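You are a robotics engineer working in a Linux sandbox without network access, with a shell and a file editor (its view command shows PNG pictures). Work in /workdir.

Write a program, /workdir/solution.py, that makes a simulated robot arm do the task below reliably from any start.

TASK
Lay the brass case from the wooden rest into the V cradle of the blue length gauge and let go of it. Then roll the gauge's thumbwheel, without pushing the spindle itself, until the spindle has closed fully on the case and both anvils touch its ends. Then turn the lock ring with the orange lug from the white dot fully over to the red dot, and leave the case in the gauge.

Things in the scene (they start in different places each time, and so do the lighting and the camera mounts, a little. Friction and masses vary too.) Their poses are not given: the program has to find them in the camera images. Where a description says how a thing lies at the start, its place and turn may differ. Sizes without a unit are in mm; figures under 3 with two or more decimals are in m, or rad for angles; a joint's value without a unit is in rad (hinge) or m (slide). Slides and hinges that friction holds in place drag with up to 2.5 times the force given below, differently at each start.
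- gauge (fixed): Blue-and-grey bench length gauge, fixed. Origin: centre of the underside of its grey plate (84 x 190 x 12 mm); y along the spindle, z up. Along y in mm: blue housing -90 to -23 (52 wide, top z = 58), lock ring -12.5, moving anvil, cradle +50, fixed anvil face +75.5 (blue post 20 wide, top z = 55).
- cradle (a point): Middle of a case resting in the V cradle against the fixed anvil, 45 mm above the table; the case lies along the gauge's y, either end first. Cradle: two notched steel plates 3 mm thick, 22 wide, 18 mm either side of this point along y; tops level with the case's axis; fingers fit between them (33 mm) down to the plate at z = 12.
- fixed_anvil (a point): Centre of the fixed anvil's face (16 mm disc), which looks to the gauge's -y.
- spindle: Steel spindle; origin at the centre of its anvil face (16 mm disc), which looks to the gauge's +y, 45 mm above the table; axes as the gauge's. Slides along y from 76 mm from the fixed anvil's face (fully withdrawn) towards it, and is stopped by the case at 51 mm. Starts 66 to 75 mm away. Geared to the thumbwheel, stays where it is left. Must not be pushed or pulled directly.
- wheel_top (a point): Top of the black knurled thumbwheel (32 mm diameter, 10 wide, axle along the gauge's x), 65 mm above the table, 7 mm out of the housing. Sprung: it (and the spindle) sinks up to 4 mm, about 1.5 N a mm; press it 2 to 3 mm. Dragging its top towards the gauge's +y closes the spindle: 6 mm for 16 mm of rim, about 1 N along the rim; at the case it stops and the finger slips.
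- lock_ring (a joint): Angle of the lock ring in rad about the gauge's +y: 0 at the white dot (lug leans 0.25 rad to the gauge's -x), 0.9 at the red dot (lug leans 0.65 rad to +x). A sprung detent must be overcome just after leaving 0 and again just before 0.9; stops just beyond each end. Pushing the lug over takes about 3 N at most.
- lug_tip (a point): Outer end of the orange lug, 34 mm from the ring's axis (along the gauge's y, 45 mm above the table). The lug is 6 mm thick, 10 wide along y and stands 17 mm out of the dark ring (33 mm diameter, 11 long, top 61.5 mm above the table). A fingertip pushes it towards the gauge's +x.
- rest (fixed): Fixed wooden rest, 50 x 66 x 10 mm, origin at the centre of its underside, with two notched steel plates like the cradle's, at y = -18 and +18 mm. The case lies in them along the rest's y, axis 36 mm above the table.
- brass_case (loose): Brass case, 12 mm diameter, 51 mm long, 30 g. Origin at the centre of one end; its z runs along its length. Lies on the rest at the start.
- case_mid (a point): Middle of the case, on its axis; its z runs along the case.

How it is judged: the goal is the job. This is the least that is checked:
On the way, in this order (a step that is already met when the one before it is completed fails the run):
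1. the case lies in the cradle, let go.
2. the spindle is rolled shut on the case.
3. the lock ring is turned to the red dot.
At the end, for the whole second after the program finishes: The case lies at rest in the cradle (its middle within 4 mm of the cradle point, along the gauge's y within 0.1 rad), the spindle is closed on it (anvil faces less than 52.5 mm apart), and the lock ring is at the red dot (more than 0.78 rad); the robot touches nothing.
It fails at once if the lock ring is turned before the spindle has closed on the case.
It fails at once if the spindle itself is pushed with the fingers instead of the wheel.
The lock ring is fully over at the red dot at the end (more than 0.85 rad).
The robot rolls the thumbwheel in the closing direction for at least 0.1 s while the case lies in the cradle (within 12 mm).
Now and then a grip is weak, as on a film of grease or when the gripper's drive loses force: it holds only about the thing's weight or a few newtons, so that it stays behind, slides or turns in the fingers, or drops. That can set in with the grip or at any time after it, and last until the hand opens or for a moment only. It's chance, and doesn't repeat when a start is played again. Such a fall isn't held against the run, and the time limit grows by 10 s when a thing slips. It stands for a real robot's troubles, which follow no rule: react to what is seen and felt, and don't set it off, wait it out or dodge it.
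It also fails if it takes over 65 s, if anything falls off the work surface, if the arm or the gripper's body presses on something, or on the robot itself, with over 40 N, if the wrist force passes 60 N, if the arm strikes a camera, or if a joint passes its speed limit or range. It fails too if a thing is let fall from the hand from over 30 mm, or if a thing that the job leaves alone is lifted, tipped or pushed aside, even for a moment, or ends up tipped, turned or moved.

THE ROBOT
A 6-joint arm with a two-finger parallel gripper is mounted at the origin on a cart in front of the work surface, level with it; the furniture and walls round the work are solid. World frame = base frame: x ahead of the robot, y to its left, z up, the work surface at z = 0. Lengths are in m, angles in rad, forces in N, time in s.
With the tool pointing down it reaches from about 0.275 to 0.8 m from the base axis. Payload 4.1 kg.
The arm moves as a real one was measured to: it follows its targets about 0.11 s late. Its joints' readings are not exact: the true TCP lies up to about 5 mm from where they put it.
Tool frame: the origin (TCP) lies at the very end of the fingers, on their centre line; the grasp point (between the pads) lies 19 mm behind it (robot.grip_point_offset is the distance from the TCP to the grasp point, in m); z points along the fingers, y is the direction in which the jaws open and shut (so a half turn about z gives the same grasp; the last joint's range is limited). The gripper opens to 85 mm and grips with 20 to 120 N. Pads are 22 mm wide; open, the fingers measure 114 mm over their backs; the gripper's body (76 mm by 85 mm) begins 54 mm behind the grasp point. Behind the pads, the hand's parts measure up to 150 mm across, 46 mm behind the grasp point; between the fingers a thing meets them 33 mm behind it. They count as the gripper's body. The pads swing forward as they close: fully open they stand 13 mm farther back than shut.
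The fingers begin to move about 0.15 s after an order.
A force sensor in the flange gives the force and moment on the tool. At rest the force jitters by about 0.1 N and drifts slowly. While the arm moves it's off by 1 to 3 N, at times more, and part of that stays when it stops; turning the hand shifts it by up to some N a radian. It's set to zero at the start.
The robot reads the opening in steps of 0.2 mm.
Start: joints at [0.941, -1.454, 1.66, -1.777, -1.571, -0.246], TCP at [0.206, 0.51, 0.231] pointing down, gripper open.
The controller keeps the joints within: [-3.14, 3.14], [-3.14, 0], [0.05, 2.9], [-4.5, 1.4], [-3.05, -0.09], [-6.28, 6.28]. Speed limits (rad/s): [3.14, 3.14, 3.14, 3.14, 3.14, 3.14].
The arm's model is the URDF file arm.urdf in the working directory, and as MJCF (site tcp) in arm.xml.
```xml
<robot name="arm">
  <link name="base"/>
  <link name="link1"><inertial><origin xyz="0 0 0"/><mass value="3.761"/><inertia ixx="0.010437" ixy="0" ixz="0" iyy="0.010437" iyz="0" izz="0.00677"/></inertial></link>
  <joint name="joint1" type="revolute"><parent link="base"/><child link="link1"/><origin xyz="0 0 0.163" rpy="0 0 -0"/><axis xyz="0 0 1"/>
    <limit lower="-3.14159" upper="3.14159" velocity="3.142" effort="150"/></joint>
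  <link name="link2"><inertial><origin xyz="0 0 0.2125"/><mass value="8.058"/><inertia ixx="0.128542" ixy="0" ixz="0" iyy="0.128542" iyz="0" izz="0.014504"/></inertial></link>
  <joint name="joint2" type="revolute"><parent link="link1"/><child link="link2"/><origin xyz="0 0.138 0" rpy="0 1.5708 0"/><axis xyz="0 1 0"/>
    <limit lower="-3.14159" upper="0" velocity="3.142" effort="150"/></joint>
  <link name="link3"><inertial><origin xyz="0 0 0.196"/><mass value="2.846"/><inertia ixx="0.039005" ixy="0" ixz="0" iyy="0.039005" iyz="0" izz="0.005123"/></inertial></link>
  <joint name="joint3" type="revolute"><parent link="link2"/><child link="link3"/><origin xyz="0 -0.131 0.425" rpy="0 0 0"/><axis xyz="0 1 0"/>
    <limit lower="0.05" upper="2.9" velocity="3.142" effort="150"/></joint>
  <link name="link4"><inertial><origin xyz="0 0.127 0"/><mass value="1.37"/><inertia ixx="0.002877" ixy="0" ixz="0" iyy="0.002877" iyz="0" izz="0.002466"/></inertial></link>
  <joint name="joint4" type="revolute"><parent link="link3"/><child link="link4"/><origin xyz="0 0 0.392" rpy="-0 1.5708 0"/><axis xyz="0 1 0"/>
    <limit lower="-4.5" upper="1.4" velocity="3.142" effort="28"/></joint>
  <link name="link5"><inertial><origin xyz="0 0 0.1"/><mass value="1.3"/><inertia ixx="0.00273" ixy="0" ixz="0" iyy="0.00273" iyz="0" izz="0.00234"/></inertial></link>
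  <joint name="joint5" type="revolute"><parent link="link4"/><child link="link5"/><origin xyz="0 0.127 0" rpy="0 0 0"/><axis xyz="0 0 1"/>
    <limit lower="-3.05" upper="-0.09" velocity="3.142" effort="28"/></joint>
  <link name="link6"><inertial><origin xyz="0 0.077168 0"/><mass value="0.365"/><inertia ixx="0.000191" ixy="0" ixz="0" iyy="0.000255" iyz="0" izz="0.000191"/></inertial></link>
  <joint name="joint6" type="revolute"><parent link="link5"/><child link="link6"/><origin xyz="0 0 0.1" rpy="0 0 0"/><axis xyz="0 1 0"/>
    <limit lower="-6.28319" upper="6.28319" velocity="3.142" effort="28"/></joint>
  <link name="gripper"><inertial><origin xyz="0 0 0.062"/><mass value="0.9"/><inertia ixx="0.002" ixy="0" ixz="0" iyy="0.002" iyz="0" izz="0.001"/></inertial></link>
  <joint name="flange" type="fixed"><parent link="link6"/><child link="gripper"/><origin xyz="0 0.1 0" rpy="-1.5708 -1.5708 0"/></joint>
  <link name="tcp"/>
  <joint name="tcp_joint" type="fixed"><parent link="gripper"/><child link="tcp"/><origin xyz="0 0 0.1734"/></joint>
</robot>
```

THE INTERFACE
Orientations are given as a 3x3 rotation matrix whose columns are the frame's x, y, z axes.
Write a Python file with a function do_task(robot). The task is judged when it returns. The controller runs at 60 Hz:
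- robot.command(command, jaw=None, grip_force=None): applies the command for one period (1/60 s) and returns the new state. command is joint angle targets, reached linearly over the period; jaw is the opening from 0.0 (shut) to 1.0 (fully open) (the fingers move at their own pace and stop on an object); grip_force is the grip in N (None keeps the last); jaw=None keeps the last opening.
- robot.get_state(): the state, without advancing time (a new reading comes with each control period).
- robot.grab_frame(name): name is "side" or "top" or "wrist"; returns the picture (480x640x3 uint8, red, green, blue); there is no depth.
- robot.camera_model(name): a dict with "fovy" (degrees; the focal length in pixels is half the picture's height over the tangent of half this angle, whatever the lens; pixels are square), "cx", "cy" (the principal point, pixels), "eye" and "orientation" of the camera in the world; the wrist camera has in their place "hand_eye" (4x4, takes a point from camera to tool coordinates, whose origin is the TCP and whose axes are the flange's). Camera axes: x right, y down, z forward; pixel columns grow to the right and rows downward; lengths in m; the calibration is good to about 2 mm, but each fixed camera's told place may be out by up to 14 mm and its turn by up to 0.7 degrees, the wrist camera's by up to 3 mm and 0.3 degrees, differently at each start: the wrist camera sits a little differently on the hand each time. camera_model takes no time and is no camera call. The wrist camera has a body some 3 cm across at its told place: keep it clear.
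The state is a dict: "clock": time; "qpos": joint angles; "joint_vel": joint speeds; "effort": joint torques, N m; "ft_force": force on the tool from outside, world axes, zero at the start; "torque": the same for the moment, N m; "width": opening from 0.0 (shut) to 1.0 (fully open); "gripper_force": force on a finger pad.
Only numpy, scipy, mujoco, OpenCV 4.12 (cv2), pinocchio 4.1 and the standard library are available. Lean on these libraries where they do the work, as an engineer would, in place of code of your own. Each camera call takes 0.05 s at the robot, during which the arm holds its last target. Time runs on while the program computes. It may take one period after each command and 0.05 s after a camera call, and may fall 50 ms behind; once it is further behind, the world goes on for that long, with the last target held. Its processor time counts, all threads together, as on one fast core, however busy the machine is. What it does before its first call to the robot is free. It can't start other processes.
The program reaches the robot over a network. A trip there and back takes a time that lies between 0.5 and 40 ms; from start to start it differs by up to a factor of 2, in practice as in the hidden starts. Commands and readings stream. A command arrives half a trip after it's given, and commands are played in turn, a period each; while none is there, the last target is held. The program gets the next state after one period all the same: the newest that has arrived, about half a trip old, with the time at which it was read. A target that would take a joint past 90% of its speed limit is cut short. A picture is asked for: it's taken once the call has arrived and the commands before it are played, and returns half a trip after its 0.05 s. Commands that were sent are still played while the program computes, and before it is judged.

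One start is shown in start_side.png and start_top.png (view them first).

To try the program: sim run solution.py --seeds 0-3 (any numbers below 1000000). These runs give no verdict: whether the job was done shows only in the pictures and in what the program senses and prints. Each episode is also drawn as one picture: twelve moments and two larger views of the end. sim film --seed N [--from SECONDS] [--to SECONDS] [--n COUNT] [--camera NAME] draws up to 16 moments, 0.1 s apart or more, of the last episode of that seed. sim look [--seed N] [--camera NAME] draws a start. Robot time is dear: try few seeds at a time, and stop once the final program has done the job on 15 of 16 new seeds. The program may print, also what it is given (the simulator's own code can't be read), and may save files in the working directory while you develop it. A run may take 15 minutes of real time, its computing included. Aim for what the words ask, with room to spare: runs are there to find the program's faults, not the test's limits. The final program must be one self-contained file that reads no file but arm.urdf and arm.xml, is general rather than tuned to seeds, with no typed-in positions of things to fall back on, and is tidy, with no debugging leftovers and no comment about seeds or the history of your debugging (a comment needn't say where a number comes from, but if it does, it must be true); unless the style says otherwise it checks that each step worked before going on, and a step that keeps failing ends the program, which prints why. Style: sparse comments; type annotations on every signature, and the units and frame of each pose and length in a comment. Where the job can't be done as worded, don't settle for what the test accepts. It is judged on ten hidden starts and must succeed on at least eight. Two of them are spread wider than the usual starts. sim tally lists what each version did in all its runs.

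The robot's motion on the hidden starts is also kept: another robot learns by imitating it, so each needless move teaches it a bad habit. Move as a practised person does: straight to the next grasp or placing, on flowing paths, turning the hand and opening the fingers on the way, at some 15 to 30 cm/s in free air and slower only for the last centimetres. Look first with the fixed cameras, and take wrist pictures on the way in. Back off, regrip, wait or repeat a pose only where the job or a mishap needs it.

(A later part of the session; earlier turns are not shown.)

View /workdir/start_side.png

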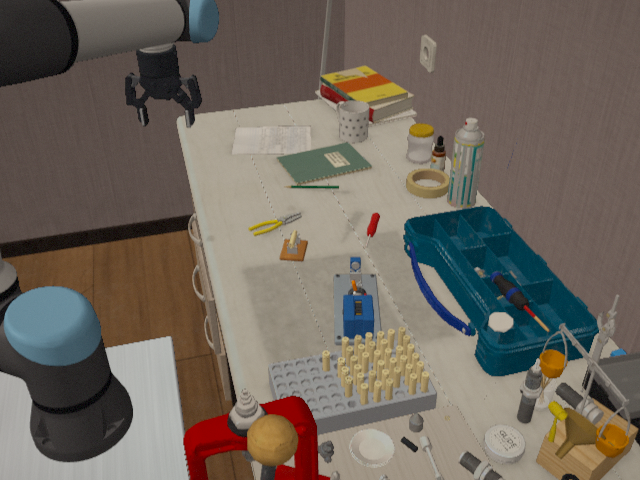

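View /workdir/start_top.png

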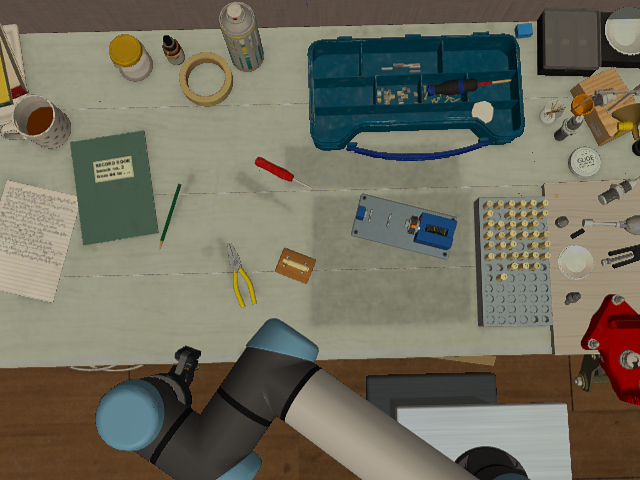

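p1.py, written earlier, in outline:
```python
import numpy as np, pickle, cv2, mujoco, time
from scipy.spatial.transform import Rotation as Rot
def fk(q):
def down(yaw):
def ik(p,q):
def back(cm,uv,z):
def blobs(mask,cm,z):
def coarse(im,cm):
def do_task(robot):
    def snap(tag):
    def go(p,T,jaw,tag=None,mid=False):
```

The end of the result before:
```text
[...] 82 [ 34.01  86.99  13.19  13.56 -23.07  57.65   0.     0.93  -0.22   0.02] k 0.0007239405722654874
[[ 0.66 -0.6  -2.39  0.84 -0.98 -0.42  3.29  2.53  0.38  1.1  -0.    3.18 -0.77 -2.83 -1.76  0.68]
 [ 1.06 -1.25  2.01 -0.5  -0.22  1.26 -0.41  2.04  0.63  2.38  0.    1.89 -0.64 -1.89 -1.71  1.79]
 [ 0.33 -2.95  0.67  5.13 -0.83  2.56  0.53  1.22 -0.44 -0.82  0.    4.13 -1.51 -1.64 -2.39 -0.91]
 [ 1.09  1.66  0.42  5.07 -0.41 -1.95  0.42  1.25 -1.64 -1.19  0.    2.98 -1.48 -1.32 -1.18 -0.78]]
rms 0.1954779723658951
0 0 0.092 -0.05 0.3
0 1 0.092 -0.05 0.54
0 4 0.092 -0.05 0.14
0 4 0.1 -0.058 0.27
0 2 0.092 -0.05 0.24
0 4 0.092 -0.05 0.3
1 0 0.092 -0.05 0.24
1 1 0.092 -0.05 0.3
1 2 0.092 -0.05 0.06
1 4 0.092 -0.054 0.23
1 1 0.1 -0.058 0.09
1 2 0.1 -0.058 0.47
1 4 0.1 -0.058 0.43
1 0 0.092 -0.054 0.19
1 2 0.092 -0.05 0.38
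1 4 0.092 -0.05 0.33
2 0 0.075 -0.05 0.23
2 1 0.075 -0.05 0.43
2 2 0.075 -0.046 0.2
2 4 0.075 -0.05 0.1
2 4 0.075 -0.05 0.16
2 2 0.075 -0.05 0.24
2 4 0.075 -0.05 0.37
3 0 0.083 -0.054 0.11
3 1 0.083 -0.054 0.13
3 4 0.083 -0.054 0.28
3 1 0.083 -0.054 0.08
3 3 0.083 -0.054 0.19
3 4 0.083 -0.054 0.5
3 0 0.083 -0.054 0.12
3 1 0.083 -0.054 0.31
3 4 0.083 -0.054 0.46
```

```bash
cd /workdir; cat >> ba.py <<'E'
# rectified views
def rect(si,tag,z,x0,x1,y0,y1,s=8):
    LL,k,f,c,S=unpack(x); S=S[si]; p={p[0]:p for p in DS[si]['pics']}[tag]
    Y,X=np.meshgrid(np.arange(y0,y1,1/s),np.arange(x0,x1,1/s)); P=np.c_[X.ravel(),Y.ravel(),np.full(X.size,z)]/1000
    u=proj(fk(p[3]['qpos']+S[10:])@cm['hand_eye']@T6(S[4:10]),W(DS[si]['G1']+S[:4],P),k,f,c).reshape(*X.shape,2).astype(np.float32)
    im=cv2.remap(p[1],u,None,cv2.INTER_CUBIC)[...,::-1].copy()
    for y in range(y0,y1,5): cv2.line(im,((y-y0)*s,0),((y-y0)*s,25 if y%10 else 60),(0,255,0)); y%10 or cv2.putText(im,str(y),((y-y0)*s+2,50),0,.45,(0,255,255))
    return im
cv2.imwrite('m.png',np.vstack([rect(2,'g12',58,-30,30,-100,100),rect(2,'c9',55,-20,20,-100,100),rect(2,'w',45,-20,20,-100,100),rect(2,'gc',49,-25,40,-100,100)]))
for d in DS:
    P={p[0]:p for p in d['pics']}
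    for tag in ['r13','r7']:
        g=P[tag][1].astype(float).mean(2); print(tag,g[330,258:270].round(),g[330,406:418].round(),g[313:324,250].round(),g[313:324,422].round())
    im=P['r7'][1]; s=im[::4,::4].reshape(-1,3); w=np.median(s[s.sum(1)>np.median(s.sum(1))],0); n=np.clip(im*(160/w),0,255).astype(np.uint8); h=cv2.cvtColor(n,cv2.COLOR_RGB2HSV)
    print(w,h[295,250:420:8].T,sep='\n')
E
python ba.py | tail -32
```

View /workdir/m.png

```text
3 1 0.083 -0.054 0.13
3 4 0.083 -0.054 0.28
3 1 0.083 -0.054 0.08
3 3 0.083 -0.054 0.19
3 4 0.083 -0.054 0.5
3 0 0.083 -0.054 0.12
3 1 0.083 -0.054 0.31
3 4 0.083 -0.054 0.46
r13 [ 12.  16.  13.  16.  15.  28.  76. 121. 131. 135. 135. 131.] [135. 134. 135. 135. 137. 136. 136. 139. 133. 117.  58.  19.] [121.  86.  64.  63.  63.  66.  61.  65.  65.  64.  67.] [103.  50.  15.  20.  18.  11.  16.  17.  17.  10.   2.]
r7 [ 11.  11.  15.  15.   2.  24.  84. 137. 148. 150. 150. 148.] [152. 153. 156. 157. 156. 155. 157. 158. 154. 131.  70.  21.] [131.  89.  66.  63.  62.  63.  65.  64.  63.  64.  64.] [114.  59.  21.  10.  12.  14.  15.   2.   7.  12.  13.]
[161. 153. 152.]
[[ 60  15  90 110  14  14  14  14  15  14  21  23  23  23  14  14  14  13  14  30  90 110]
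 [  3   3   3   5 149 148 150 145 154 148  81  69  69  70 137 143 136 144 140   5   3   5]
 [162 159 164 169 125 129 131 132 136 126 142 201 199 204 134 141 129 126 120 160 164 167]]
r13 [ 35.  33.  34.  28.  60. 139. 157. 159. 159. 160. 161. 160.] [149. 148. 146. 118.  66.  34.  33.  32.  32.  29.  29.  35.] [65. 70. 69. 68. 68. 71. 66. 57. 52. 47. 47.] [38. 35. 34. 36. 34. 35. 34. 31. 33. 33. 33.]
r7 [ 29.  39.  37.  34.  59. 140. 156. 158. 156. 156. 158. 159.] [104. 110. 104.  86.  49.  31.  31.  35.  29.  29.  28.  31.] [72. 71. 70. 71. 67. 70. 65. 63. 53. 51. 47.] [37. 36. 34. 31. 32. 34. 37. 33. 35. 35. 32.]
[162. 159. 157.]
[[  0  30 100   0 105 135   0  12  13  12  13  12  12  20  21  21  21  13  12  13  13  11]
 [  0   2   5   0   3   3   0 131 134 136 142 141 138  87  72  72  81 131 136 143 141  70]
 [160 162 163 160 164 167 161 128 139 139 140 139 139 188 201 195 195 140 137 141 146 127]]
r13 [  5.   8.   3.  11.  16.  13.  45. 125. 157. 164. 164. 165.] [162. 160. 161. 158. 158. 158. 149.  78.  26.   0.   5.  12.] [51. 52. 51. 47. 50. 51. 53. 55. 50. 53. 50.] [13.  7.  3. 15.  8.  4.  7.  2. 16. 11. 19.]
r7 [  7.   5.   4.   6.   0.  14.  37. 116. 144. 151. 150. 150.] [170. 170. 169. 169. 169. 171. 157.  86.  26.   2.   5.   7.] [55. 52. 55. 53. 53. 54. 55. 55. 54. 56. 52.] [ 7.  9. 11.  9. 12. 17. 13.  9.  5.  6.  1.]
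[165. 165. 168.]
[[ 30 165 165  60  14  12  13  13  13  17  22  22  22  16  13  14  14  13  15  60   0 135]
 [  2   3   3   2 147 151 152 147 147 110  70  66  73 129 151 150 147 142  87   2   2   3]
 [143 148 154 146 113 113 116 118 128 128 200 197 198 123 123 121 132 135 106 157 159 162]]
r13 [ 18.  17.   6.   6.  12.  52. 126. 141. 137. 139. 140. 139.] [135. 138. 137. 137. 134. 131.  91.  34.  10.  16.  16.   5.] [139. 140. 139. 121.  82.  76.  81.  82.  82.  81.  80.] [139. 139. 138. 135. 101.  56.  33.  26.  16.  14.  17.]
r7 [13. 13.  3. 10. 17. 37. 79. 85. 88. 83. 84. 83.] [144. 142. 146. 145. 146. 141.  97.  42.  19.   9.   0.   2.] [137. 139. 138. 117.  86.  76.  81.  83.  83.  83.  82.] [142. 141. 142. 139. 103.  57.  40.  29.  22.  16.  15.]
[145. 142. 136.]
[[ 30  14  13  14  14  14  19  22  21  18  14  14  13  13  13  15  30   0  30 135   0  60]
 [  2 161 148 151 153 154  88  75  74  81 147 148 147 144 151 162   3   6   2   3   2   2]
 [163 128 133 140 137 139 139 203 201 180 130 133 135 140 140 124 164 162 146 165 162 164]]
```

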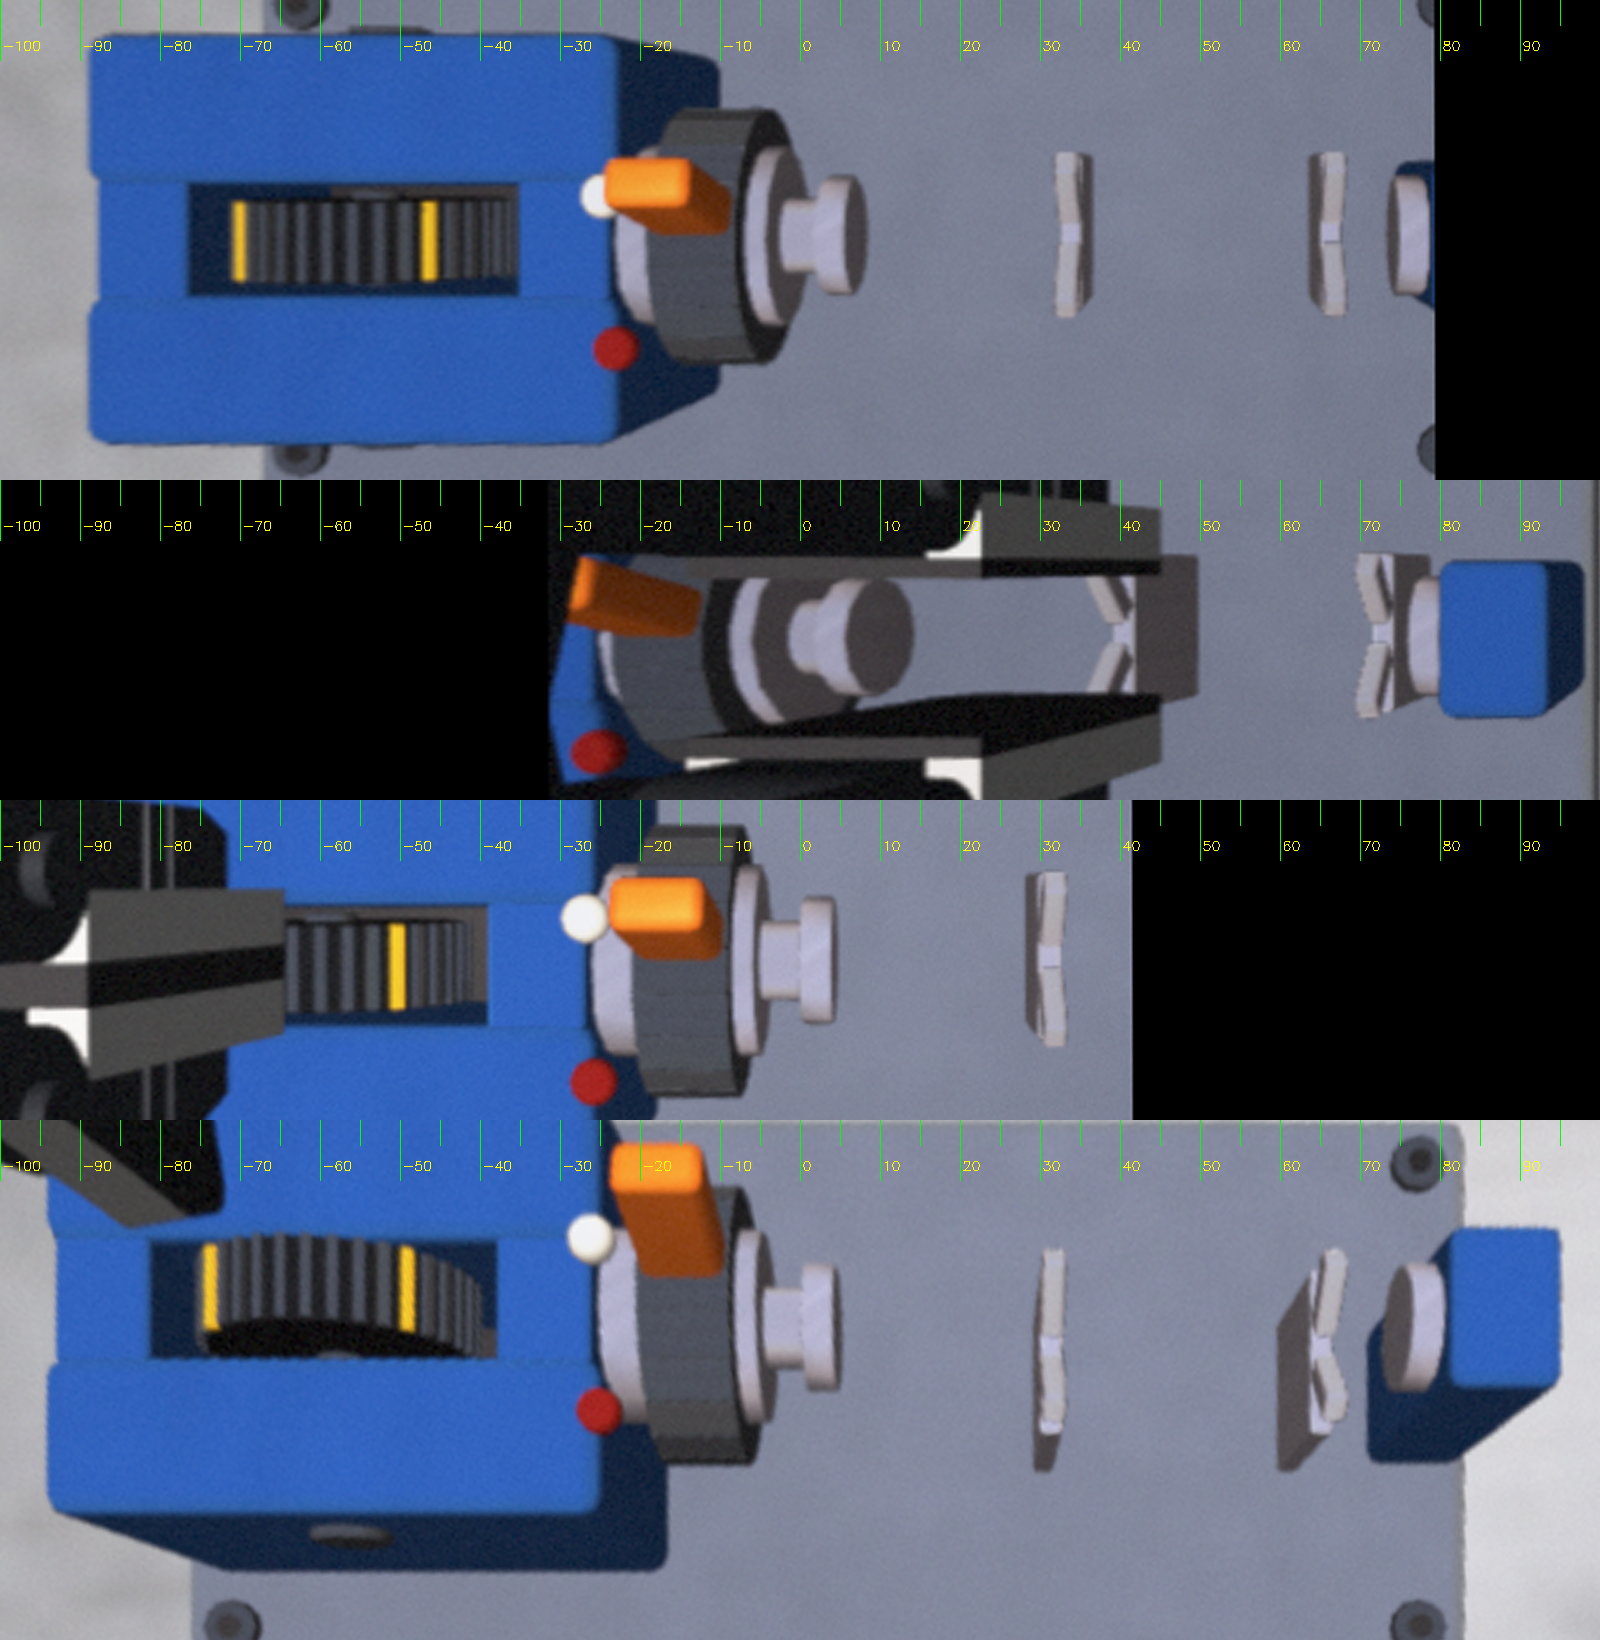

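```bash
cd /workdir; cat > t.py <<'E'
from p1 import *
import glob
DS=[pickle.load(open(f,'rb')) for f in sorted(glob.glob('d/p1_*'))]
cm=DS[0]['cams']['wrist']; F=240/np.tan(np.radians(cm['fovy'])/2); C=np.array([cm['cx'],cm['cy']]); H=cm['hand_eye']
def proj(P):
    X=(P/1000-H[:3,3])@H[:3,:3]; return C+F*X[:,:2]/X[:,2:]
def edge(p,o):
    d=np.abs(np.diff(p)); i=d.argmax(); w=d[max(i-2,0):i+3]; return round(o+.5+(w*np.arange(max(i-2,0),max(i-2,0)+len(w))).sum()/w.sum(),1)
out=[]
for d in DS:
    P={p[0]:p[1] for p in d['pics']}; g=P['r13'].mean(2); g2=P['g17'].mean(2); g3=P['c9'].mean(2)
    print('half',edge(g[325:335,255:275].mean(0),255),edge(g[325:335,400:425].mean(0),400),edge(g[300:325,246:256].mean(1),300),edge(g[300:325,420:430].mean(1),300),
     'open',edge(g2[345:352,165:195].mean(0),165),edge(g2[345:352,485:512].mean(0),485),edge(g2[320:345,158:168].mean(1),320),'12',edge(g3[300:325,297:303].mean(1),300))
    im=cv2.resize((255*(P['r13'][290:480,230:480,::-1]/255.)**.5).astype(np.uint8),None,fx=3.5,fy=3.5,interpolation=cv2.INTER_CUBIC)
    for s in(-1,1):
        u=(proj(np.array([[11,s*21.2,-2.3],[-11,s*21.2,-2.3],[-11,s*21.2,-39.8],[11,s*21.2,-39.8]]))-[229.5,289.5])*3.5
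        cv2.polylines(im,[u.astype(np.int32)],True,(0,255,0))
    out.append(im)
cv2.imwrite('m.png',np.vstack([np.hstack(out[:2]),np.hstack(out[2:])]))
E
python t.py
```

View /workdir/m.png

```text
half 263.9 415.8 313.6 313.5 open 178.3 505.2 332.0 12 310.2
half 262.4 409.5 305.1 304.6 open 179.7 495.4 322.3 12 302.0
half 264.5 412.9 301.2 301.8 open 181.3 499.7 333.3 12 315.8
half 263.3 412.5 316.3 317.0 open 179.2 500.0 333.9 12 310.1
```

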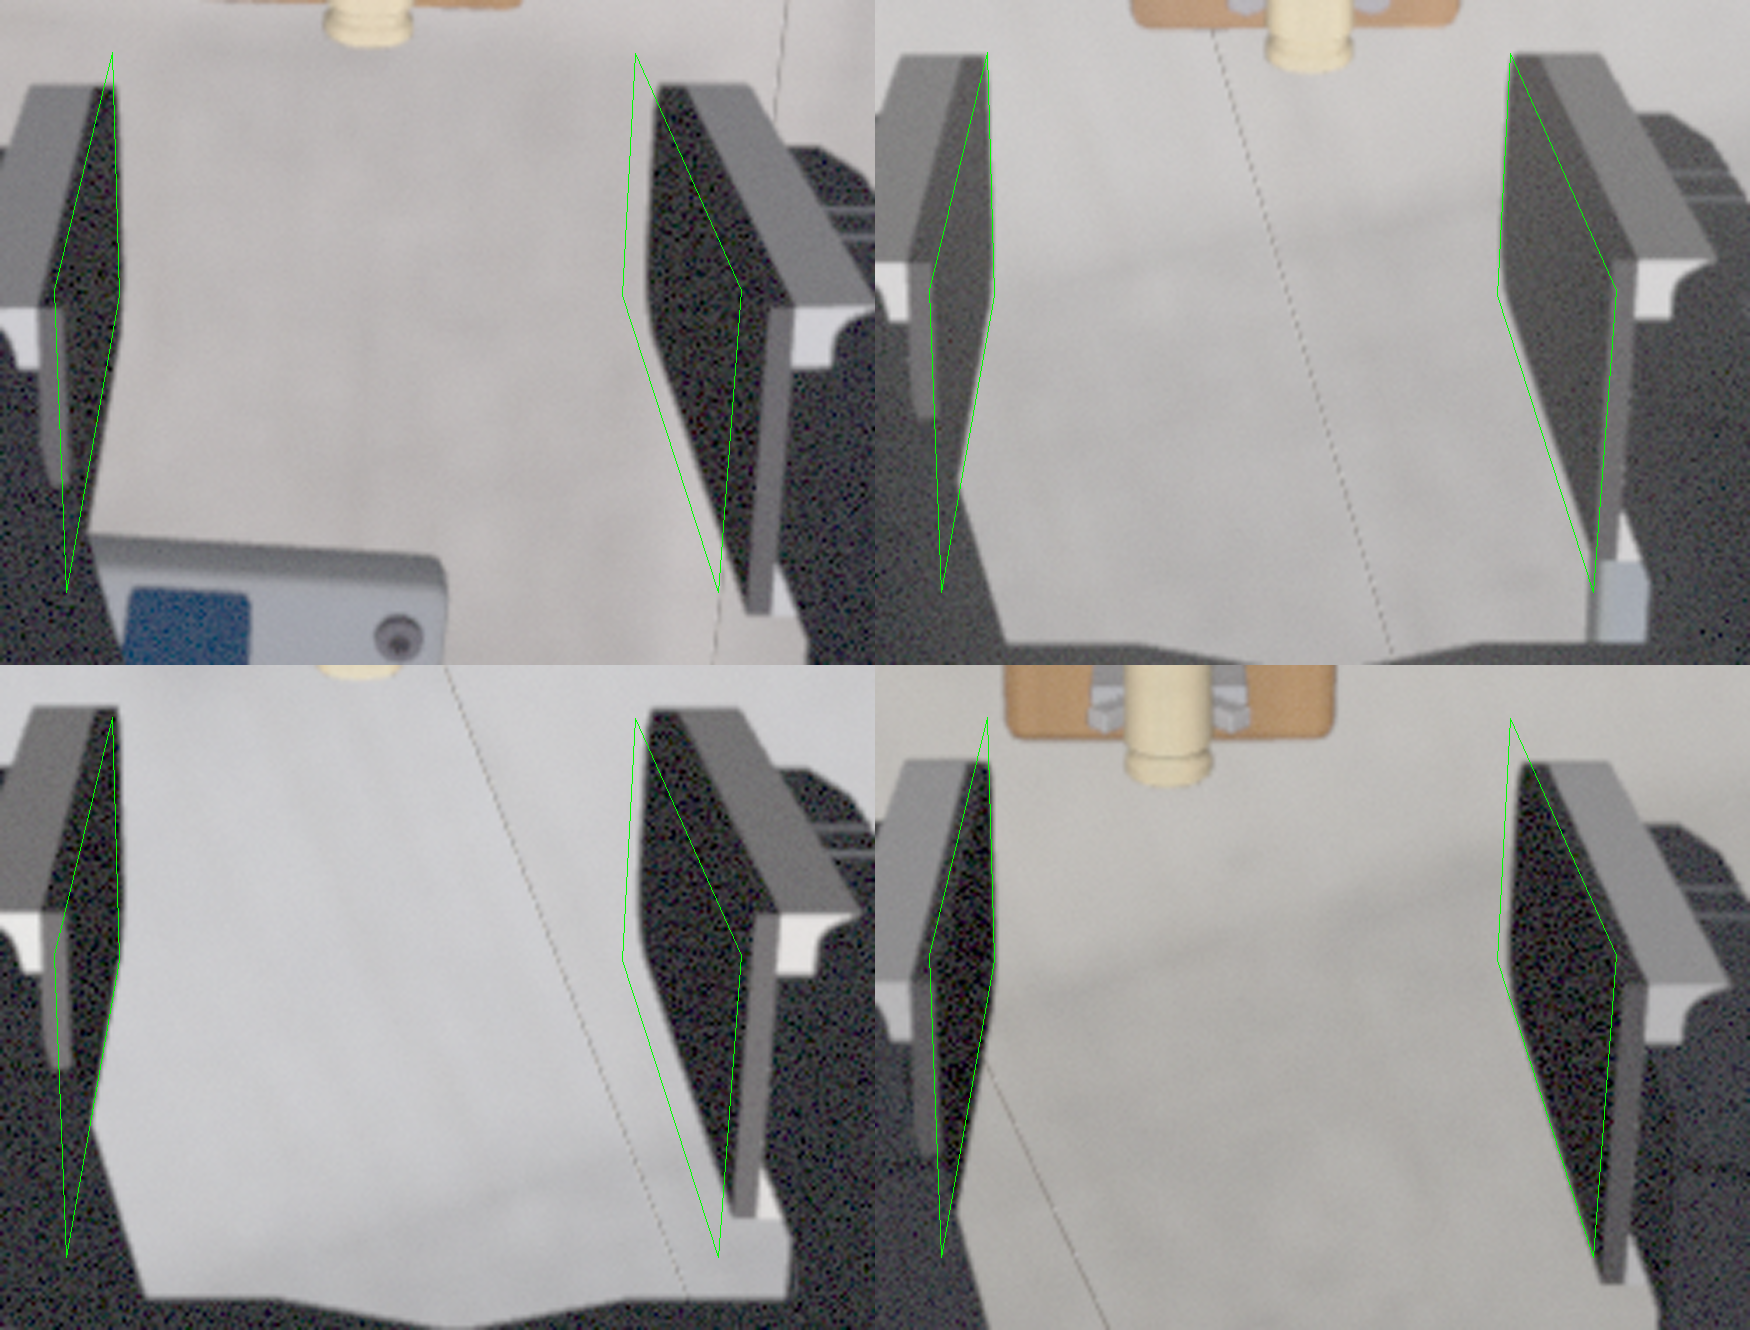

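```bash
cd /workdir; cat > solution.py <<'E'
"""Lay the brass case in the length gauge, roll the spindle shut and turn the lock ring.

Units are m, rad, N and s unless a comment says px. Frames:
  world  the robot's base, as the joint readings place it
  gauge  origin under the middle of the plate, y along the spindle, z up
  case   origin in the middle of the case, y along it
  hand   origin at the TCP, x along the jaws' travel, y to the camera's side, z up the fingers
A pose is [x, y, z, yaw, pitch] of a frame in the world: yaw about z, then pitch about its x.
"""
from collections.abc import Callable, Sequence
from typing import Any

import cv2
import mujoco
import numpy as np
from scipy.interpolate import CubicHermiteSpline
from scipy.ndimage import gaussian_filter1d
from scipy.optimize import least_squares

Array = np.ndarray
cv2.setNumThreads(1)

PERIOD = 1 / 60  # s
LAG = 0.11  # s, of the arm behind its targets
PICTURE_AGE = 0.052  # s, from a picture to the state that arrives with it
FAST, NEAR, SLOW = 0.28, 0.10, 0.03  # m/s
ACCELERATION = 0.9  # m/s^2
JAW_SPAN = 0.085  # m
JAW_CLEAR = 0.036  # m, opening that clears the case
GRIP_FORCE = 40.0  # N
GRIP_DEPTH = 0.014  # m, hand z of the held case's axis
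TOOL_IN_HAND = np.array([[0, 1, 0, 0], [1, 0, 0, 0], [0, 0, -1, 0], [0, 0, 0, 1.0]])

CASE_LENGTH, CASE_RADIUS = 0.051, 0.006  # m
REST_AXIS_Z = 0.036  # m, world

# m, gauge frame
AXIS_Z = 0.045
CRADLE_Y = 0.050
CLOSED_Y = CRADLE_Y - CASE_LENGTH / 2
WHEEL_Y, WHEEL_TOP_Z = -0.056, 0.065
RING_Y = -0.0125
SCREWS = np.array([[-0.034, 0.087, 0.0132], [0.034, 0.087, 0.0132]])
RED_DOT = np.array([0.0136, -0.023, 0.0577])
OVER_LUG_Z = 0.090

END_CLEARANCE = 0.0025  # m, left between the case and the fixed anvil when laying it in
RIM_PER_TRAVEL = 16 / 6
WHEEL_SPRING = 1500.0  # N/m
WHEEL_PRESS = 0.0026  # m
LUG_LEAN = -0.25  # rad about the gauge's y, at the white dot

# HSV bounds in a white-balanced picture
BLUE = ((102, 130, 25), (120, 255, 255))
WOOD = ((6, 110, 50), (19, 255, 255))
BRASS = ((17, 40, 95), (29, 125, 255))
ORANGE = ((6, 170, 70), (22, 255, 255))


class Failure(Exception):
    """A step that cannot be completed."""


def frame(pose: Array) -> Array:
    """4x4 frame-to-world transform (m) of a pose."""
    cy, sy, cp, sp = np.cos(pose[3]), np.sin(pose[3]), np.cos(pose[4]), np.sin(pose[4])
    return np.array([[cy, -sy * cp, sy * sp, pose[0]],
                     [sy, cy * cp, -cy * sp, pose[1]],
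                     [0, sp, cp, pose[2]],
                     [0, 0, 0, 1]])


def to_world(pose: Array, points: Any) -> Array:
    """Points (m) from the pose's frame to the world."""
    transform = frame(pose)
    return np.asarray(points) @ transform[:3, :3].T + transform[:3, 3]


def to_local(pose: Array, points: Array) -> Array:
    """Points (m) from the world to the pose's frame."""
    return (points - pose[:3]) @ frame(pose)[:3, :3]


def shifted(pose: Array, x: float, y: float, z: float) -> Array:
    """The pose moved by x, y, z (m) along its own axes."""
    return np.r_[to_world(pose, [x, y, z]), pose[3:]]


def at_height(pose: Array, z: float) -> Array:
    """The pose at world height z (m)."""
    return np.r_[pose[:2], z, pose[3:]]


def nearest_turn(angle: float, reference: float, period: float = np.pi) -> float:
    return reference + (angle - reference + period / 2) % period - period / 2


def box(xs: Sequence[float], ys: Sequence[float], zs: Sequence[float], bevel: float) -> Array:
    """Vertices (m) of a box between the given bounds, with bevelled edges."""
    bounds = np.array([xs, ys, zs])
    signs = np.array([[i, j, k] for i in (-1, 1) for j in (-1, 1) for k in (-1, 1)])
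    half = np.ptp(bounds, axis=1) / 2 - bevel
    return bounds.mean(1) + np.vstack([signs * (half + bevel * axis) for axis in np.eye(3)])


def turned_part(profile: Sequence[tuple[float, float]]) -> Array:
    """Surface points (m) of a part round its y axis, from (y, radius) pairs."""
    angles = np.linspace(0, 2 * np.pi, 24, endpoint=False)
    return np.array([[r * np.cos(a), y, r * np.sin(a)] for y, r in profile for a in angles])


CASE_SHAPE = turned_part([(-0.0255, 0.006), (0.013, 0.0058), (0.0255, 0.0044)])  # case frame
POST_SHAPE = box((-0.010, 0.010), (0.0798, 0.0935), (0.012, 0.055), 0.001)  # gauge frame
LUG_SHAPE = box((-0.003, 0.003), (-0.005, 0.005), (0.016, 0.034), 0.0007)  # upright, from the ring's centre


class View:
    """A white-balanced picture with the camera-to-world transform (m) it was taken from."""

    def __init__(self, image: Array, model: dict, camera: Array) -> None:
        pixels = image[::8, ::8].reshape(-1, 3)
        brightness = pixels.sum(1)
        table = np.median(pixels[brightness >= np.median(brightness)], axis=0)
        self.image = cv2.transform(image, np.diag(160 / table))
        self.hsv = cv2.cvtColor(cv2.GaussianBlur(self.image, (3, 3), 0.6), cv2.COLOR_RGB2HSV)
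        self.focal = image.shape[0] / 2 / np.tan(np.radians(model["fovy"]) / 2)  # px
        self.centre = np.array([model["cx"], model["cy"]])  # px
        self.axes, self.eye = camera[:3, :3], camera[:3, 3]

    def project(self, points: Array) -> Array:
        """World points (m) to px."""
        local = (points - self.eye) @ self.axes
        return self.centre + self.focal * local[..., :2] / local[..., 2:]

    def lift(self, pixels: Array, z: float) -> Array:
        """World points (m) at height z that the pixels (px) show."""
        flat = (np.atleast_2d(pixels) - self.centre) / self.focal
        rays = np.c_[flat, np.ones(len(flat))] @ self.axes.T
        return self.eye + rays * (z - self.eye[2]) / rays[:, 2:]

    def sample(self, grid: Array) -> Array:
        """Colours at a 2-D grid of world points (m)."""
        return cv2.remap(self.image, self.project(grid).astype(np.float32), None, cv2.INTER_LINEAR).astype(float)

    def outlines(self, colour: tuple, thinnest: int) -> list[Array]:
        """Outlines (px) of the patches of a colour, without parts thinner than `thinnest` px."""
        kernel = cv2.getStructuringElement(cv2.MORPH_ELLIPSE, (thinnest, thinnest))
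        mask = cv2.morphologyEx(cv2.inRange(self.hsv, *colour), cv2.MORPH_OPEN, kernel)
        contours, _ = cv2.findContours(mask, cv2.RETR_EXTERNAL, cv2.CHAIN_APPROX_NONE)
        return [c[:, 0].astype(float) for c in contours if len(c) >= 16]

    def footprint(self, outline: Array, z: float) -> tuple[Array, float, float]:
        """Pose (y along the longer side), length and width (m) of a patch at world height z."""
        (x, y), (a, b), angle = cv2.minAreaRect(np.float32(1000 * self.lift(outline, z)[:, :2]))
        yaw = np.radians(angle if b >= a else angle - 90)
        return np.array([x / 1000, y / 1000, z, yaw, 0]), max(a, b) / 1000, min(a, b) / 1000


class Arm:
    """Hand motion along rounded paths, and the robot's senses."""

    def __init__(self, robot: Any) -> None:
        self.model = mujoco.MjModel.from_xml_path("arm.xml")
        self.data = mujoco.MjData(self.model)
        self.robot = robot
        self.states = [robot.get_state()]
        self.joints = np.array(self.states[0]["qpos"])  # rad, commanded
        hand = self.hand_frame(self.joints)
        self.pose = np.r_[hand[:3, 3], np.arctan2(hand[1, 0], hand[0, 0]), 0]  # hand, commanded
        self.jaw = JAW_SPAN  # m, commanded
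        self.mount = TOOL_IN_HAND @ robot.camera_model("wrist")["hand_eye"]  # camera to hand

    def hand_frame(self, joints: Array) -> Array:
        """4x4 hand-to-world transform (m)."""
        self.data.qpos[:] = joints
        mujoco.mj_kinematics(self.model, self.data)
        site, tool = self.data.site("tcp"), np.eye(4)
        tool[:3, :3], tool[:3, 3] = site.xmat.reshape(3, 3), site.xpos
        return tool @ TOOL_IN_HAND

    def position(self) -> Array:
        """Measured TCP (m, world)."""
        return self.hand_frame(self.states[-1]["qpos"])[:3, 3]

    def force(self, periods: int = 3) -> Array:
        """Mean force on the hand (N, world) over the last periods."""
        return np.mean([state["ft_force"] for state in self.states[-periods:]], axis=0)

    def opening(self) -> float:
        """Measured gap between the pads (m)."""
        return self.states[-1]["width"] * JAW_SPAN

    def record(self, state: dict) -> None:
        if state["clock"] > self.states[-1]["clock"]:
            self.states.append(state)

    def step(self, pose: Array) -> None:
        """Command a hand pose for one period."""
        goal, jacobian = frame(pose), np.zeros((6, 6))
        for _ in range(3):
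            hand = self.hand_frame(self.joints)
            mujoco.mj_comPos(self.model, self.data)
            mujoco.mj_jacSite(self.model, self.data, jacobian[:3], jacobian[3:], self.model.site("tcp").id)
            error = np.r_[goal[:3, 3] - hand[:3, 3], cv2.Rodrigues(goal[:3, :3] @ hand[:3, :3].T)[0].ravel()]
            change = np.linalg.solve(jacobian.T @ jacobian + 1e-5 * np.eye(6), jacobian.T @ error)
            self.joints = np.clip(self.joints + change, *self.model.jnt_range.T)
        if np.linalg.norm(error) > 0.002:
            raise Failure("the hand's goal is out of reach")
        self.pose = pose
        self.record(self.robot.command(self.joints, jaw=self.jaw / JAW_SPAN, grip_force=GRIP_FORCE))

    def hold(self, duration: float, until: Callable[[], bool] | None = None) -> None:
        for _ in range(round(duration / PERIOD)):
            self.step(self.pose)
            if until and until():
                return

    def move(self, *legs: tuple[Array, float], corner: float = 0.02,
             until: Callable[[], bool] | None = None) -> bool:
        """Flow through (hand pose, m/s) legs, rounding each corner over `corner` m. True if `until` cut it short."""
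        for pose in trajectory(self.pose, legs, corner):
            self.step(pose)
            if until and until():
                return True
        return False

    def look_from_top(self) -> View:
        model, camera = self.robot.camera_model("top"), np.eye(4)
        camera[:3, :3], camera[:3, 3] = model["orientation"], model["eye"]
        return View(self.robot.grab_frame("top"), model, camera)

    def look(self) -> View:
        """A wrist picture; the arm need not have settled."""
        image = self.robot.grab_frame("wrist")
        self.record(self.robot.get_state())
        clock, joints, speeds = ([s[key] for s in self.states[-6:]] for key in ("clock", "qpos", "joint_vel"))
        then = CubicHermiteSpline(clock, joints, speeds)(clock[-1] - PICTURE_AGE)
        return View(image, self.robot.camera_model("wrist"), self.hand_frame(then) @ self.mount)


def trajectory(start: Array, legs: Sequence[tuple[Array, float]], corner: float) -> Array:
    """One pose per period along (pose, m/s) legs, with corners rounded over `corner` m."""
    metric = np.array([1, 1, 1, 0.15, 0.15])  # m of path per m and per rad
    points = np.array([start] + [pose for pose, _ in legs]) * metric
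    spans = np.diff(points, axis=0)
    cuts = spans * np.minimum(0.5, corner / (np.linalg.norm(spans, axis=1, keepdims=True) + 1e-9))
    u = np.linspace(0, 1, 41)[1:, None]
    path, limit = [points[:1]], [0.0]
    for i, (_, speed) in enumerate(legs):
        last = i == len(legs) - 1
        end = points[i + 1] - (0 if last else cuts[i])
        path.append((1 - u) * path[-1][-1] + u * end)
        limit += [speed] * len(u)
        if not last:
            path.append(points[i + 1] - (1 - u) ** 2 * cuts[i] + u ** 2 * cuts[i + 1])
            limit += list(np.linspace(speed, legs[i + 1][1], len(u)))
    path = np.vstack(path)
    distinct = np.r_[True, np.linalg.norm(np.diff(path, axis=0), axis=1) > 1e-7]
    path, limit = path[distinct], np.array(limit)[distinct]
    if len(path) < 3:
        return points[-1:] / metric
    steps = np.linalg.norm(np.diff(path, axis=0), axis=1)
    bend = np.linalg.norm(np.diff(np.diff(path, axis=0) / steps[:, None], axis=0), axis=1)
    radius = (steps[1:] + steps[:-1]) / 2 / (bend + 1e-9)
    squared = np.minimum(limit ** 2, np.r_[0, ACCELERATION * radius, 0])
    reach = 2 * ACCELERATION * np.r_[0, np.cumsum(steps)]
    squared = reach + np.minimum.accumulate(squared - reach)
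    squared = np.minimum.accumulate((squared + reach)[::-1])[::-1] - reach
    speeds = np.sqrt(np.maximum(squared, 0))
    times = np.r_[0, np.cumsum(2 * steps / (speeds[1:] + speeds[:-1]))]
    ticks = np.arange(PERIOD, times[-1] + PERIOD, PERIOD)
    return np.column_stack([np.interp(ticks, times, column) for column in path.T]) / metric


def peak(values: Array) -> float:
    """Fractional index of the largest value."""
    i = int(np.argmax(values[1:-1])) + 1
    a, b, c = values[i - 1:i + 2]
    return i + float(np.clip((c - a) / (2 * (2 * b - a - c) + 1e-9), -1, 1))


def calibrate_mount(arm: Arm) -> None:
    """Correct the wrist camera's place on the hand from where it sees the open fingertips."""
    view = View(arm.robot.grab_frame("wrist"), arm.robot.camera_model("wrist"), arm.mount)
    down, right = np.gradient(cv2.GaussianBlur(view.image[..., 0].astype(np.float32), (0, 0), 1))
    corners = np.array([[side * arm.opening() / 2, 0.010, -0.013] for side in (-1, 1)])  # m, hand frame
    seen = []
    for side, corner in zip((-1, 1), corners):
        u, v = view.project(corner).astype(int)
        edge = view.project(corner - [0, 0.01, 0]) - view.project(corner)
        inner = u - 22 + peak(-side * right[v + 20:v + 41, u - 22:u + 23].mean(0))
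        columns = int(inner) + side * np.arange(5, 20)
        tip = v - 22 + peak(-down[v - 22:v + 23, columns].mean(1))
        seen.append([inner + (tip - v - 30) * edge[0] / edge[1], tip])
    fit = least_squares(lambda shift: (view.project(corners - shift) - seen).ravel(), np.zeros(3), method="lm")
    if np.abs(fit.fun).max() < 2.5 and np.abs(fit.x).max() < 0.007:
        arm.mount[:3, 3] += fit.x
    else:
        print("The fingertips are not clearly seen; keeping the told camera mount.")


def survey(view: View) -> tuple[Array, Array]:
    """Rough poses of the gauge and of the rest from the top camera."""
    housings = [view.footprint(outline, 0.055) for outline in view.outlines(BLUE, 5)]
    posts = [view.footprint(outline, 0.050) for outline in view.outlines(BLUE, 3)]
    pairs = [(abs(np.linalg.norm((post - housing)[:2]) - 0.143) + abs(length - 0.067) + abs(width - 0.052)
              + abs(post_length - 0.020), housing[:2], post[:2])
             for housing, length, width in housings for post, post_length, _ in posts]
    misfit, housing, post = min(pairs, key=lambda pair: pair[0], default=(np.inf, None, None))
    if misfit > 0.05:
        raise Failure("the gauge is not in the top picture")
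    along = (post - housing) / np.linalg.norm(post - housing)
    gauge = np.r_[housing + 0.0565 * along, 0, np.arctan2(-along[0], along[1]), 0]

    boards = [view.footprint(outline, 0.010) for outline in view.outlines(WOOD, 3)]
    misfit, rest = min(((abs(length - 0.065) + abs(width - 0.049), pose) for pose, length, width in boards),
                       key=lambda board: board[0], default=(np.inf, None))
    if misfit > 0.02:
        raise Failure("the wooden rest is not in the top picture")
    return gauge, np.r_[rest[:2], 0, nearest_turn(rest[3], gauge[3]), 0]


def extents(pixels: Array, heading: float = 0.0) -> Array:
    """How far the pixels reach (px) in each of 32 directions, the first at `heading` in the picture."""
    angles = heading + np.linspace(0, 2 * np.pi, 32, endpoint=False)
    return (pixels @ np.array([np.cos(angles), np.sin(angles)])).max(0)


def fit_shape(sightings: Sequence[tuple[View, Array]], shape: Callable[[Array], Array],
              guess: Array, spread: Array) -> tuple[Array, float]:
    """Parameters that lay a convex shape (m, world) on its outlines (px), and the misfit (px)."""
    headings = [np.radians(cv2.minAreaRect(np.float32(outline))[2]) for _, outline in sightings]
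    targets = [extents(outline, heading) + 0.2 for (_, outline), heading in zip(sightings, headings)]

    def residual(x: Array) -> Array:
        points = shape(guess + x * spread)
        return np.concatenate([extents(view.project(points), heading) - target
                               for (view, _), heading, target in zip(sightings, headings, targets)] + [x])

    fit = least_squares(residual, np.zeros(len(guess)), method="lm", ftol=1e-3, max_nfev=60)
    return guess + fit.x * spread, float(np.sqrt(np.mean(fit.fun ** 2)))


def case_outline(view: View, near: Array, radius: float) -> Array | None:
    """Outline (px) of the most case-like brass patch within `radius` m of a world point (m)."""
    best, least = None, 0.03
    for outline in view.outlines(BRASS, 7):
        pose, length, width = view.footprint(outline, near[2])
        misfit = abs(length - CASE_LENGTH) + 3 * abs(width - 2 * CASE_RADIUS)
        if misfit < least and np.linalg.norm(pose[:2] - near[:2]) < radius:
            best, least = outline, misfit
    return best


def find_case(views: Sequence[View], expected: Array, radius: float,
              z_spread: float, pitch_spread: float) -> Array | None:
    """Pose of the case if it is within `radius` m of the expected pose, whose z (m) and pitch may be off by the spreads."""
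    sightings = [(view, case_outline(view, expected, radius)) for view in views]
    if any(outline is None for _, outline in sightings):
        return None
    guess = views[-1].footprint(sightings[-1][1], expected[2])[0]
    guess[3:] = nearest_turn(guess[3], expected[3]), expected[4]
    spread = np.array([0.02, 0.02, z_spread, 0.3, pitch_spread])
    pose, misfit = min((fit_shape(sightings, lambda p: to_world(p, CASE_SHAPE * [1, way, 1]), guess, spread)
                        for way in (1, -1)), key=lambda fit: fit[1])
    print("DBG case", pose * 1000, misfit)
    return pose if misfit < 3.5 else None


def find_screw(view: View, expected: Array) -> Array | None:
    """Centre (px) of the screw head near a world point (m)."""
    radius = 0.004 * view.focal / ((expected - view.eye) @ view.axes[:, 2])  # px
    half, search = int(radius) + 3, 16
    distance = np.hypot(*np.mgrid[-half:half + 1, -half:half + 1])
    template = np.clip(distance - radius + 0.5, 0, 1) + 0.5 * np.clip(distance - 0.45 * radius + 0.5, 0, 1)
    middle = np.round(view.project(expected))
    patch = cv2.getRectSubPix(view.image, (2 * (half + search) + 1,) * 2, tuple(middle)).mean(2)
    score = cv2.matchTemplate(np.float32(patch), np.float32(template), cv2.TM_CCOEFF_NORMED)
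    _, best, _, (u, v) = cv2.minMaxLoc(score)
    return middle - search + [peak(score[v]), peak(score[:, u])] if best > 0.75 else None


def refine_gauge(view: View, rough: Array) -> Array | None:
    """Pose of the gauge from a wrist picture of its blue post and the two screws beside it."""
    expected = to_world(rough, POST_SHAPE.mean(0))
    for outline in view.outlines(BLUE, 5):
        pose, length, width = view.footprint(outline, expected[2])
        if np.linalg.norm(pose[:3] - expected) > 0.05 or not 0.012 < width <= length < 0.04:
            continue
        guess, misfit = fit_shape([(view, outline)], lambda p: to_world(p, POST_SHAPE), rough,
                                  np.array([0.03, 0.03, 0.002, 0.01, 0]))
        screws = [find_screw(view, screw) for screw in to_world(guess, SCREWS)]
        if misfit > 3 or any(screw is None for screw in screws):
            continue
        fit = least_squares(lambda p: (view.project(to_world(np.r_[p, 0], SCREWS)) - screws).ravel(),
                            guess[:4], method="lm")
        print("DBG gauge", guess * 1000, misfit, fit.x * 1000)
        return np.r_[fit.x, 0]
    return None


def ring_angle(view: View, gauge: Array) -> float:
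    """Angle of the lock ring, 0 at the white dot."""
    def lug(x: Array) -> Array:
        turn = cv2.Rodrigues(np.array([0, x[0] + LUG_LEAN, 0]))[0]
        return to_world(gauge, LUG_SHAPE @ turn.T + [0, RING_Y + x[1], AXIS_Z])

    fits = [fit_shape([(view, outline)], lug, np.array([0.5, 0]), np.array([1, 0.002]))
            for outline in view.outlines(ORANGE, 7)]
    best, misfit = min(fits, key=lambda fit: fit[1], default=(None, np.inf))
    print("DBG lug", best, misfit)
    if misfit > 4:
        raise Failure("the orange lug is not to be seen")
    return float(best[0])


def do_task(robot: Any) -> None:
    arm = Arm(robot)
    gauge, rest = survey(arm.look_from_top())
    m=arm.mount.copy(); calibrate_mount(arm); print('DBG mount',(arm.mount-m)[:3,3]*1000)
    arm.jaw = .05
    arm.move((shifted(rest, 0, 0, .085), FAST))
    case = find_case([arm.look()], shifted(rest, 0, 0, REST_AXIS_Z), .05, .003, 0)
    arm.jaw = JAW_CLEAR
    arm.move((shifted(case, 0, 0, .02), FAST), (shifted(case, 0, 0, -GRIP_DEPTH), NEAR))
    arm.jaw = 0
    arm.hold(.6)
    arm.move((at_height(arm.pose, .072), FAST), (shifted(gauge, 0, .0475, .072), FAST))
    arm.hold(.2)
    view = arm.look()
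    gauge = refine_gauge(view, gauge)
    held = find_case([view], shifted(arm.pose, 0, 0, GRIP_DEPTH), .03, .003, .1)
    if held is not None: print('DBG held', to_local(arm.pose, held[:3])*1000, held[3:]-arm.pose[3:])
    print('DBG t', arm.states[-1]['clock'])
    arm.move((shifted(gauge, 0, .0475, .055), NEAR), (shifted(gauge, 0, .0475, .036), NEAR), (shifted(gauge, 0, .0475, .031), .015))
    arm.hold(.2)
    arm.jaw = JAW_CLEAR
    arm.hold(.35)
    arm.move((at_height(arm.pose, .075), FAST), (shifted(gauge, 0, .01, OVER_LUG_Z), FAST))
    view = arm.look()
    gauge = refine_gauge(view, gauge)
    robot.note = gauge
    case = find_case([view], shifted(gauge, 0, CRADLE_Y, AXIS_Z), .05, .003, .1)
    print('DBG laid', to_local(gauge, case[:3])*1000, case[3:]-gauge[3:])
    arm.jaw = 0
    W = lambda y, z: shifted(gauge, 0, WHEEL_Y + y, WHEEL_TOP_Z + z)
    arm.move((shifted(gauge, 0, -.055, OVER_LUG_Z), FAST), (W(-.009, .004), NEAR))
    for k in range(5):
        arm.hold(.2)
        arm.look()
        arm.move((W(-.009, -WHEEL_PRESS), .01 if k==0 else SLOW))
        arm.hold(.3)
        arm.move((W(.009, -WHEEL_PRESS), .04), (W(.009, .004), NEAR), (W(-.009, .004), NEAR), corner=.002)
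    arm.hold(.2)
    ring_angle(arm.look(), gauge)
    L = lambda x, y, z=.068: shifted(gauge, x, y, z)
    arm.move((L(-.024, -.045, .07), NEAR), (L(-.024, -.0115), NEAR), (L(.0085, -.0115), .02), corner=.005, until=lambda: np.linalg.norm(arm.force()) > 12)
    arm.hold(.3)
    arm.move((L(0, -.0125, .074), NEAR), (L(-.003, -.03, .095), FAST))
    ring_angle(arm.look(), gauge)
E
cat > h.py <<'E'
import sys,pickle,time,numpy as np
sys.path.insert(0,'/workdir')
np.set_printoptions(precision=3,suppress=True,linewidth=150)
import solution
class R:
    def __init__(s,r): s.r=r; s.log=[]; s.pics=[]; s.note=None
    def __getattr__(s,n): return getattr(s.r,n)
    def command(s,q,jaw=None,grip_force=None):
        st=s.r.command(q,jaw=jaw,grip_force=grip_force); s.log.append((st,np.array(q),jaw)); return st
    def grab_frame(s,n):
        im=s.r.grab_frame(n); s.pics.append([n,im,s.r.get_state()['clock']]); return im
def do_task(robot):
    r=R(robot); init=solution.View.__init__
    def vi(self,im,m,c): init(self,im,m,c); r.pics[-1]+=[m,c.copy()]
    solution.View.__init__=vi
    try: solution.do_task(r)
    finally:
        solution.View.__init__=init
        f=f'd/r_{int(r.pics[0][1].sum())%100000}.pkl'; print('FILE',f); pickle.dump(dict(log=r.log,pics=r.pics,note=r.note),open(f,'wb'))
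E
cat > run.sh <<'E'
#!/bin/bash
sim run ${2:-h.py} --seeds $1 > out.txt; cat out.txt
awk '/^seed [0-9]+:/{s=$2; sub(":","",s)} /FILE/{system("mv "$2" d/s"s".pkl")}' out.txt
E
chmod +x run.sh; ./run.sh 1-2
```

```text
seed 1: stopped at 3.13 s: the force at the wrist passed 60 N (3.13 s)
  peaks (forces smoothed over 0.04 s; joint_speed as a share of its limit): {'wrist_N': 60.08, 'joint_speed': 0.23}
  printed:
    The fingertips are not clearly seen; keeping the told camera mount.
    DBG mount [0. 0. 0.]
    DBG case [431.294 340.388  30.425 -72.085   0.   ] 0.5619266008840652
    FILE d/r_8852.pkl
seed 2: ran (20.9 s)
  peaks (forces smoothed over 0.04 s; joint_speed as a share of its limit): {'wrist_N': 3.68, 'joint_speed': 0.22}
  printed:
    The fingertips are not clearly seen; keeping the told camera mount.
    DBG mount [0. 0. 0.]
    DBG case [ 472.045  371.833   36.288 -363.756    0.   ] 0.3227950744139205
    DBG gauge [ 461.302  114.792   -4.951 -244.586    0.   ] 0.5292859683691159 [ 461.281  116.751    2.21  -252.214]
    DBG case [ 483.201  171.502   86.759 -246.335  -30.594] 0.5845862288518722
    DBG held [ 0.585  0.274 14.759] [ 0.001 -0.031]
    DBG t 4.6
    DBG gauge [ 461.436  116.433   -5.696 -249.415    0.   ] 0.7823402998832379 [ 461.174  116.668    2.095 -252.032]
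    DBG case [ 473.122  163.322   45.539 -246.691   86.636] 0.5876274586895318
    DBG laid [-0.063 48.16  43.444] [0.005 0.087]
    DBG lug [0.028 0.   ] 1.6024628885682948
    DBG lug [0.915 0.   ] 1.5003052961850578
    FILE d/r_91176.pkl
seed 1 drawn, picture: /workdir/pics/film_9_1.png
seed 2 drawn, picture: /workdir/pics/film_9_2.png
2 run
```

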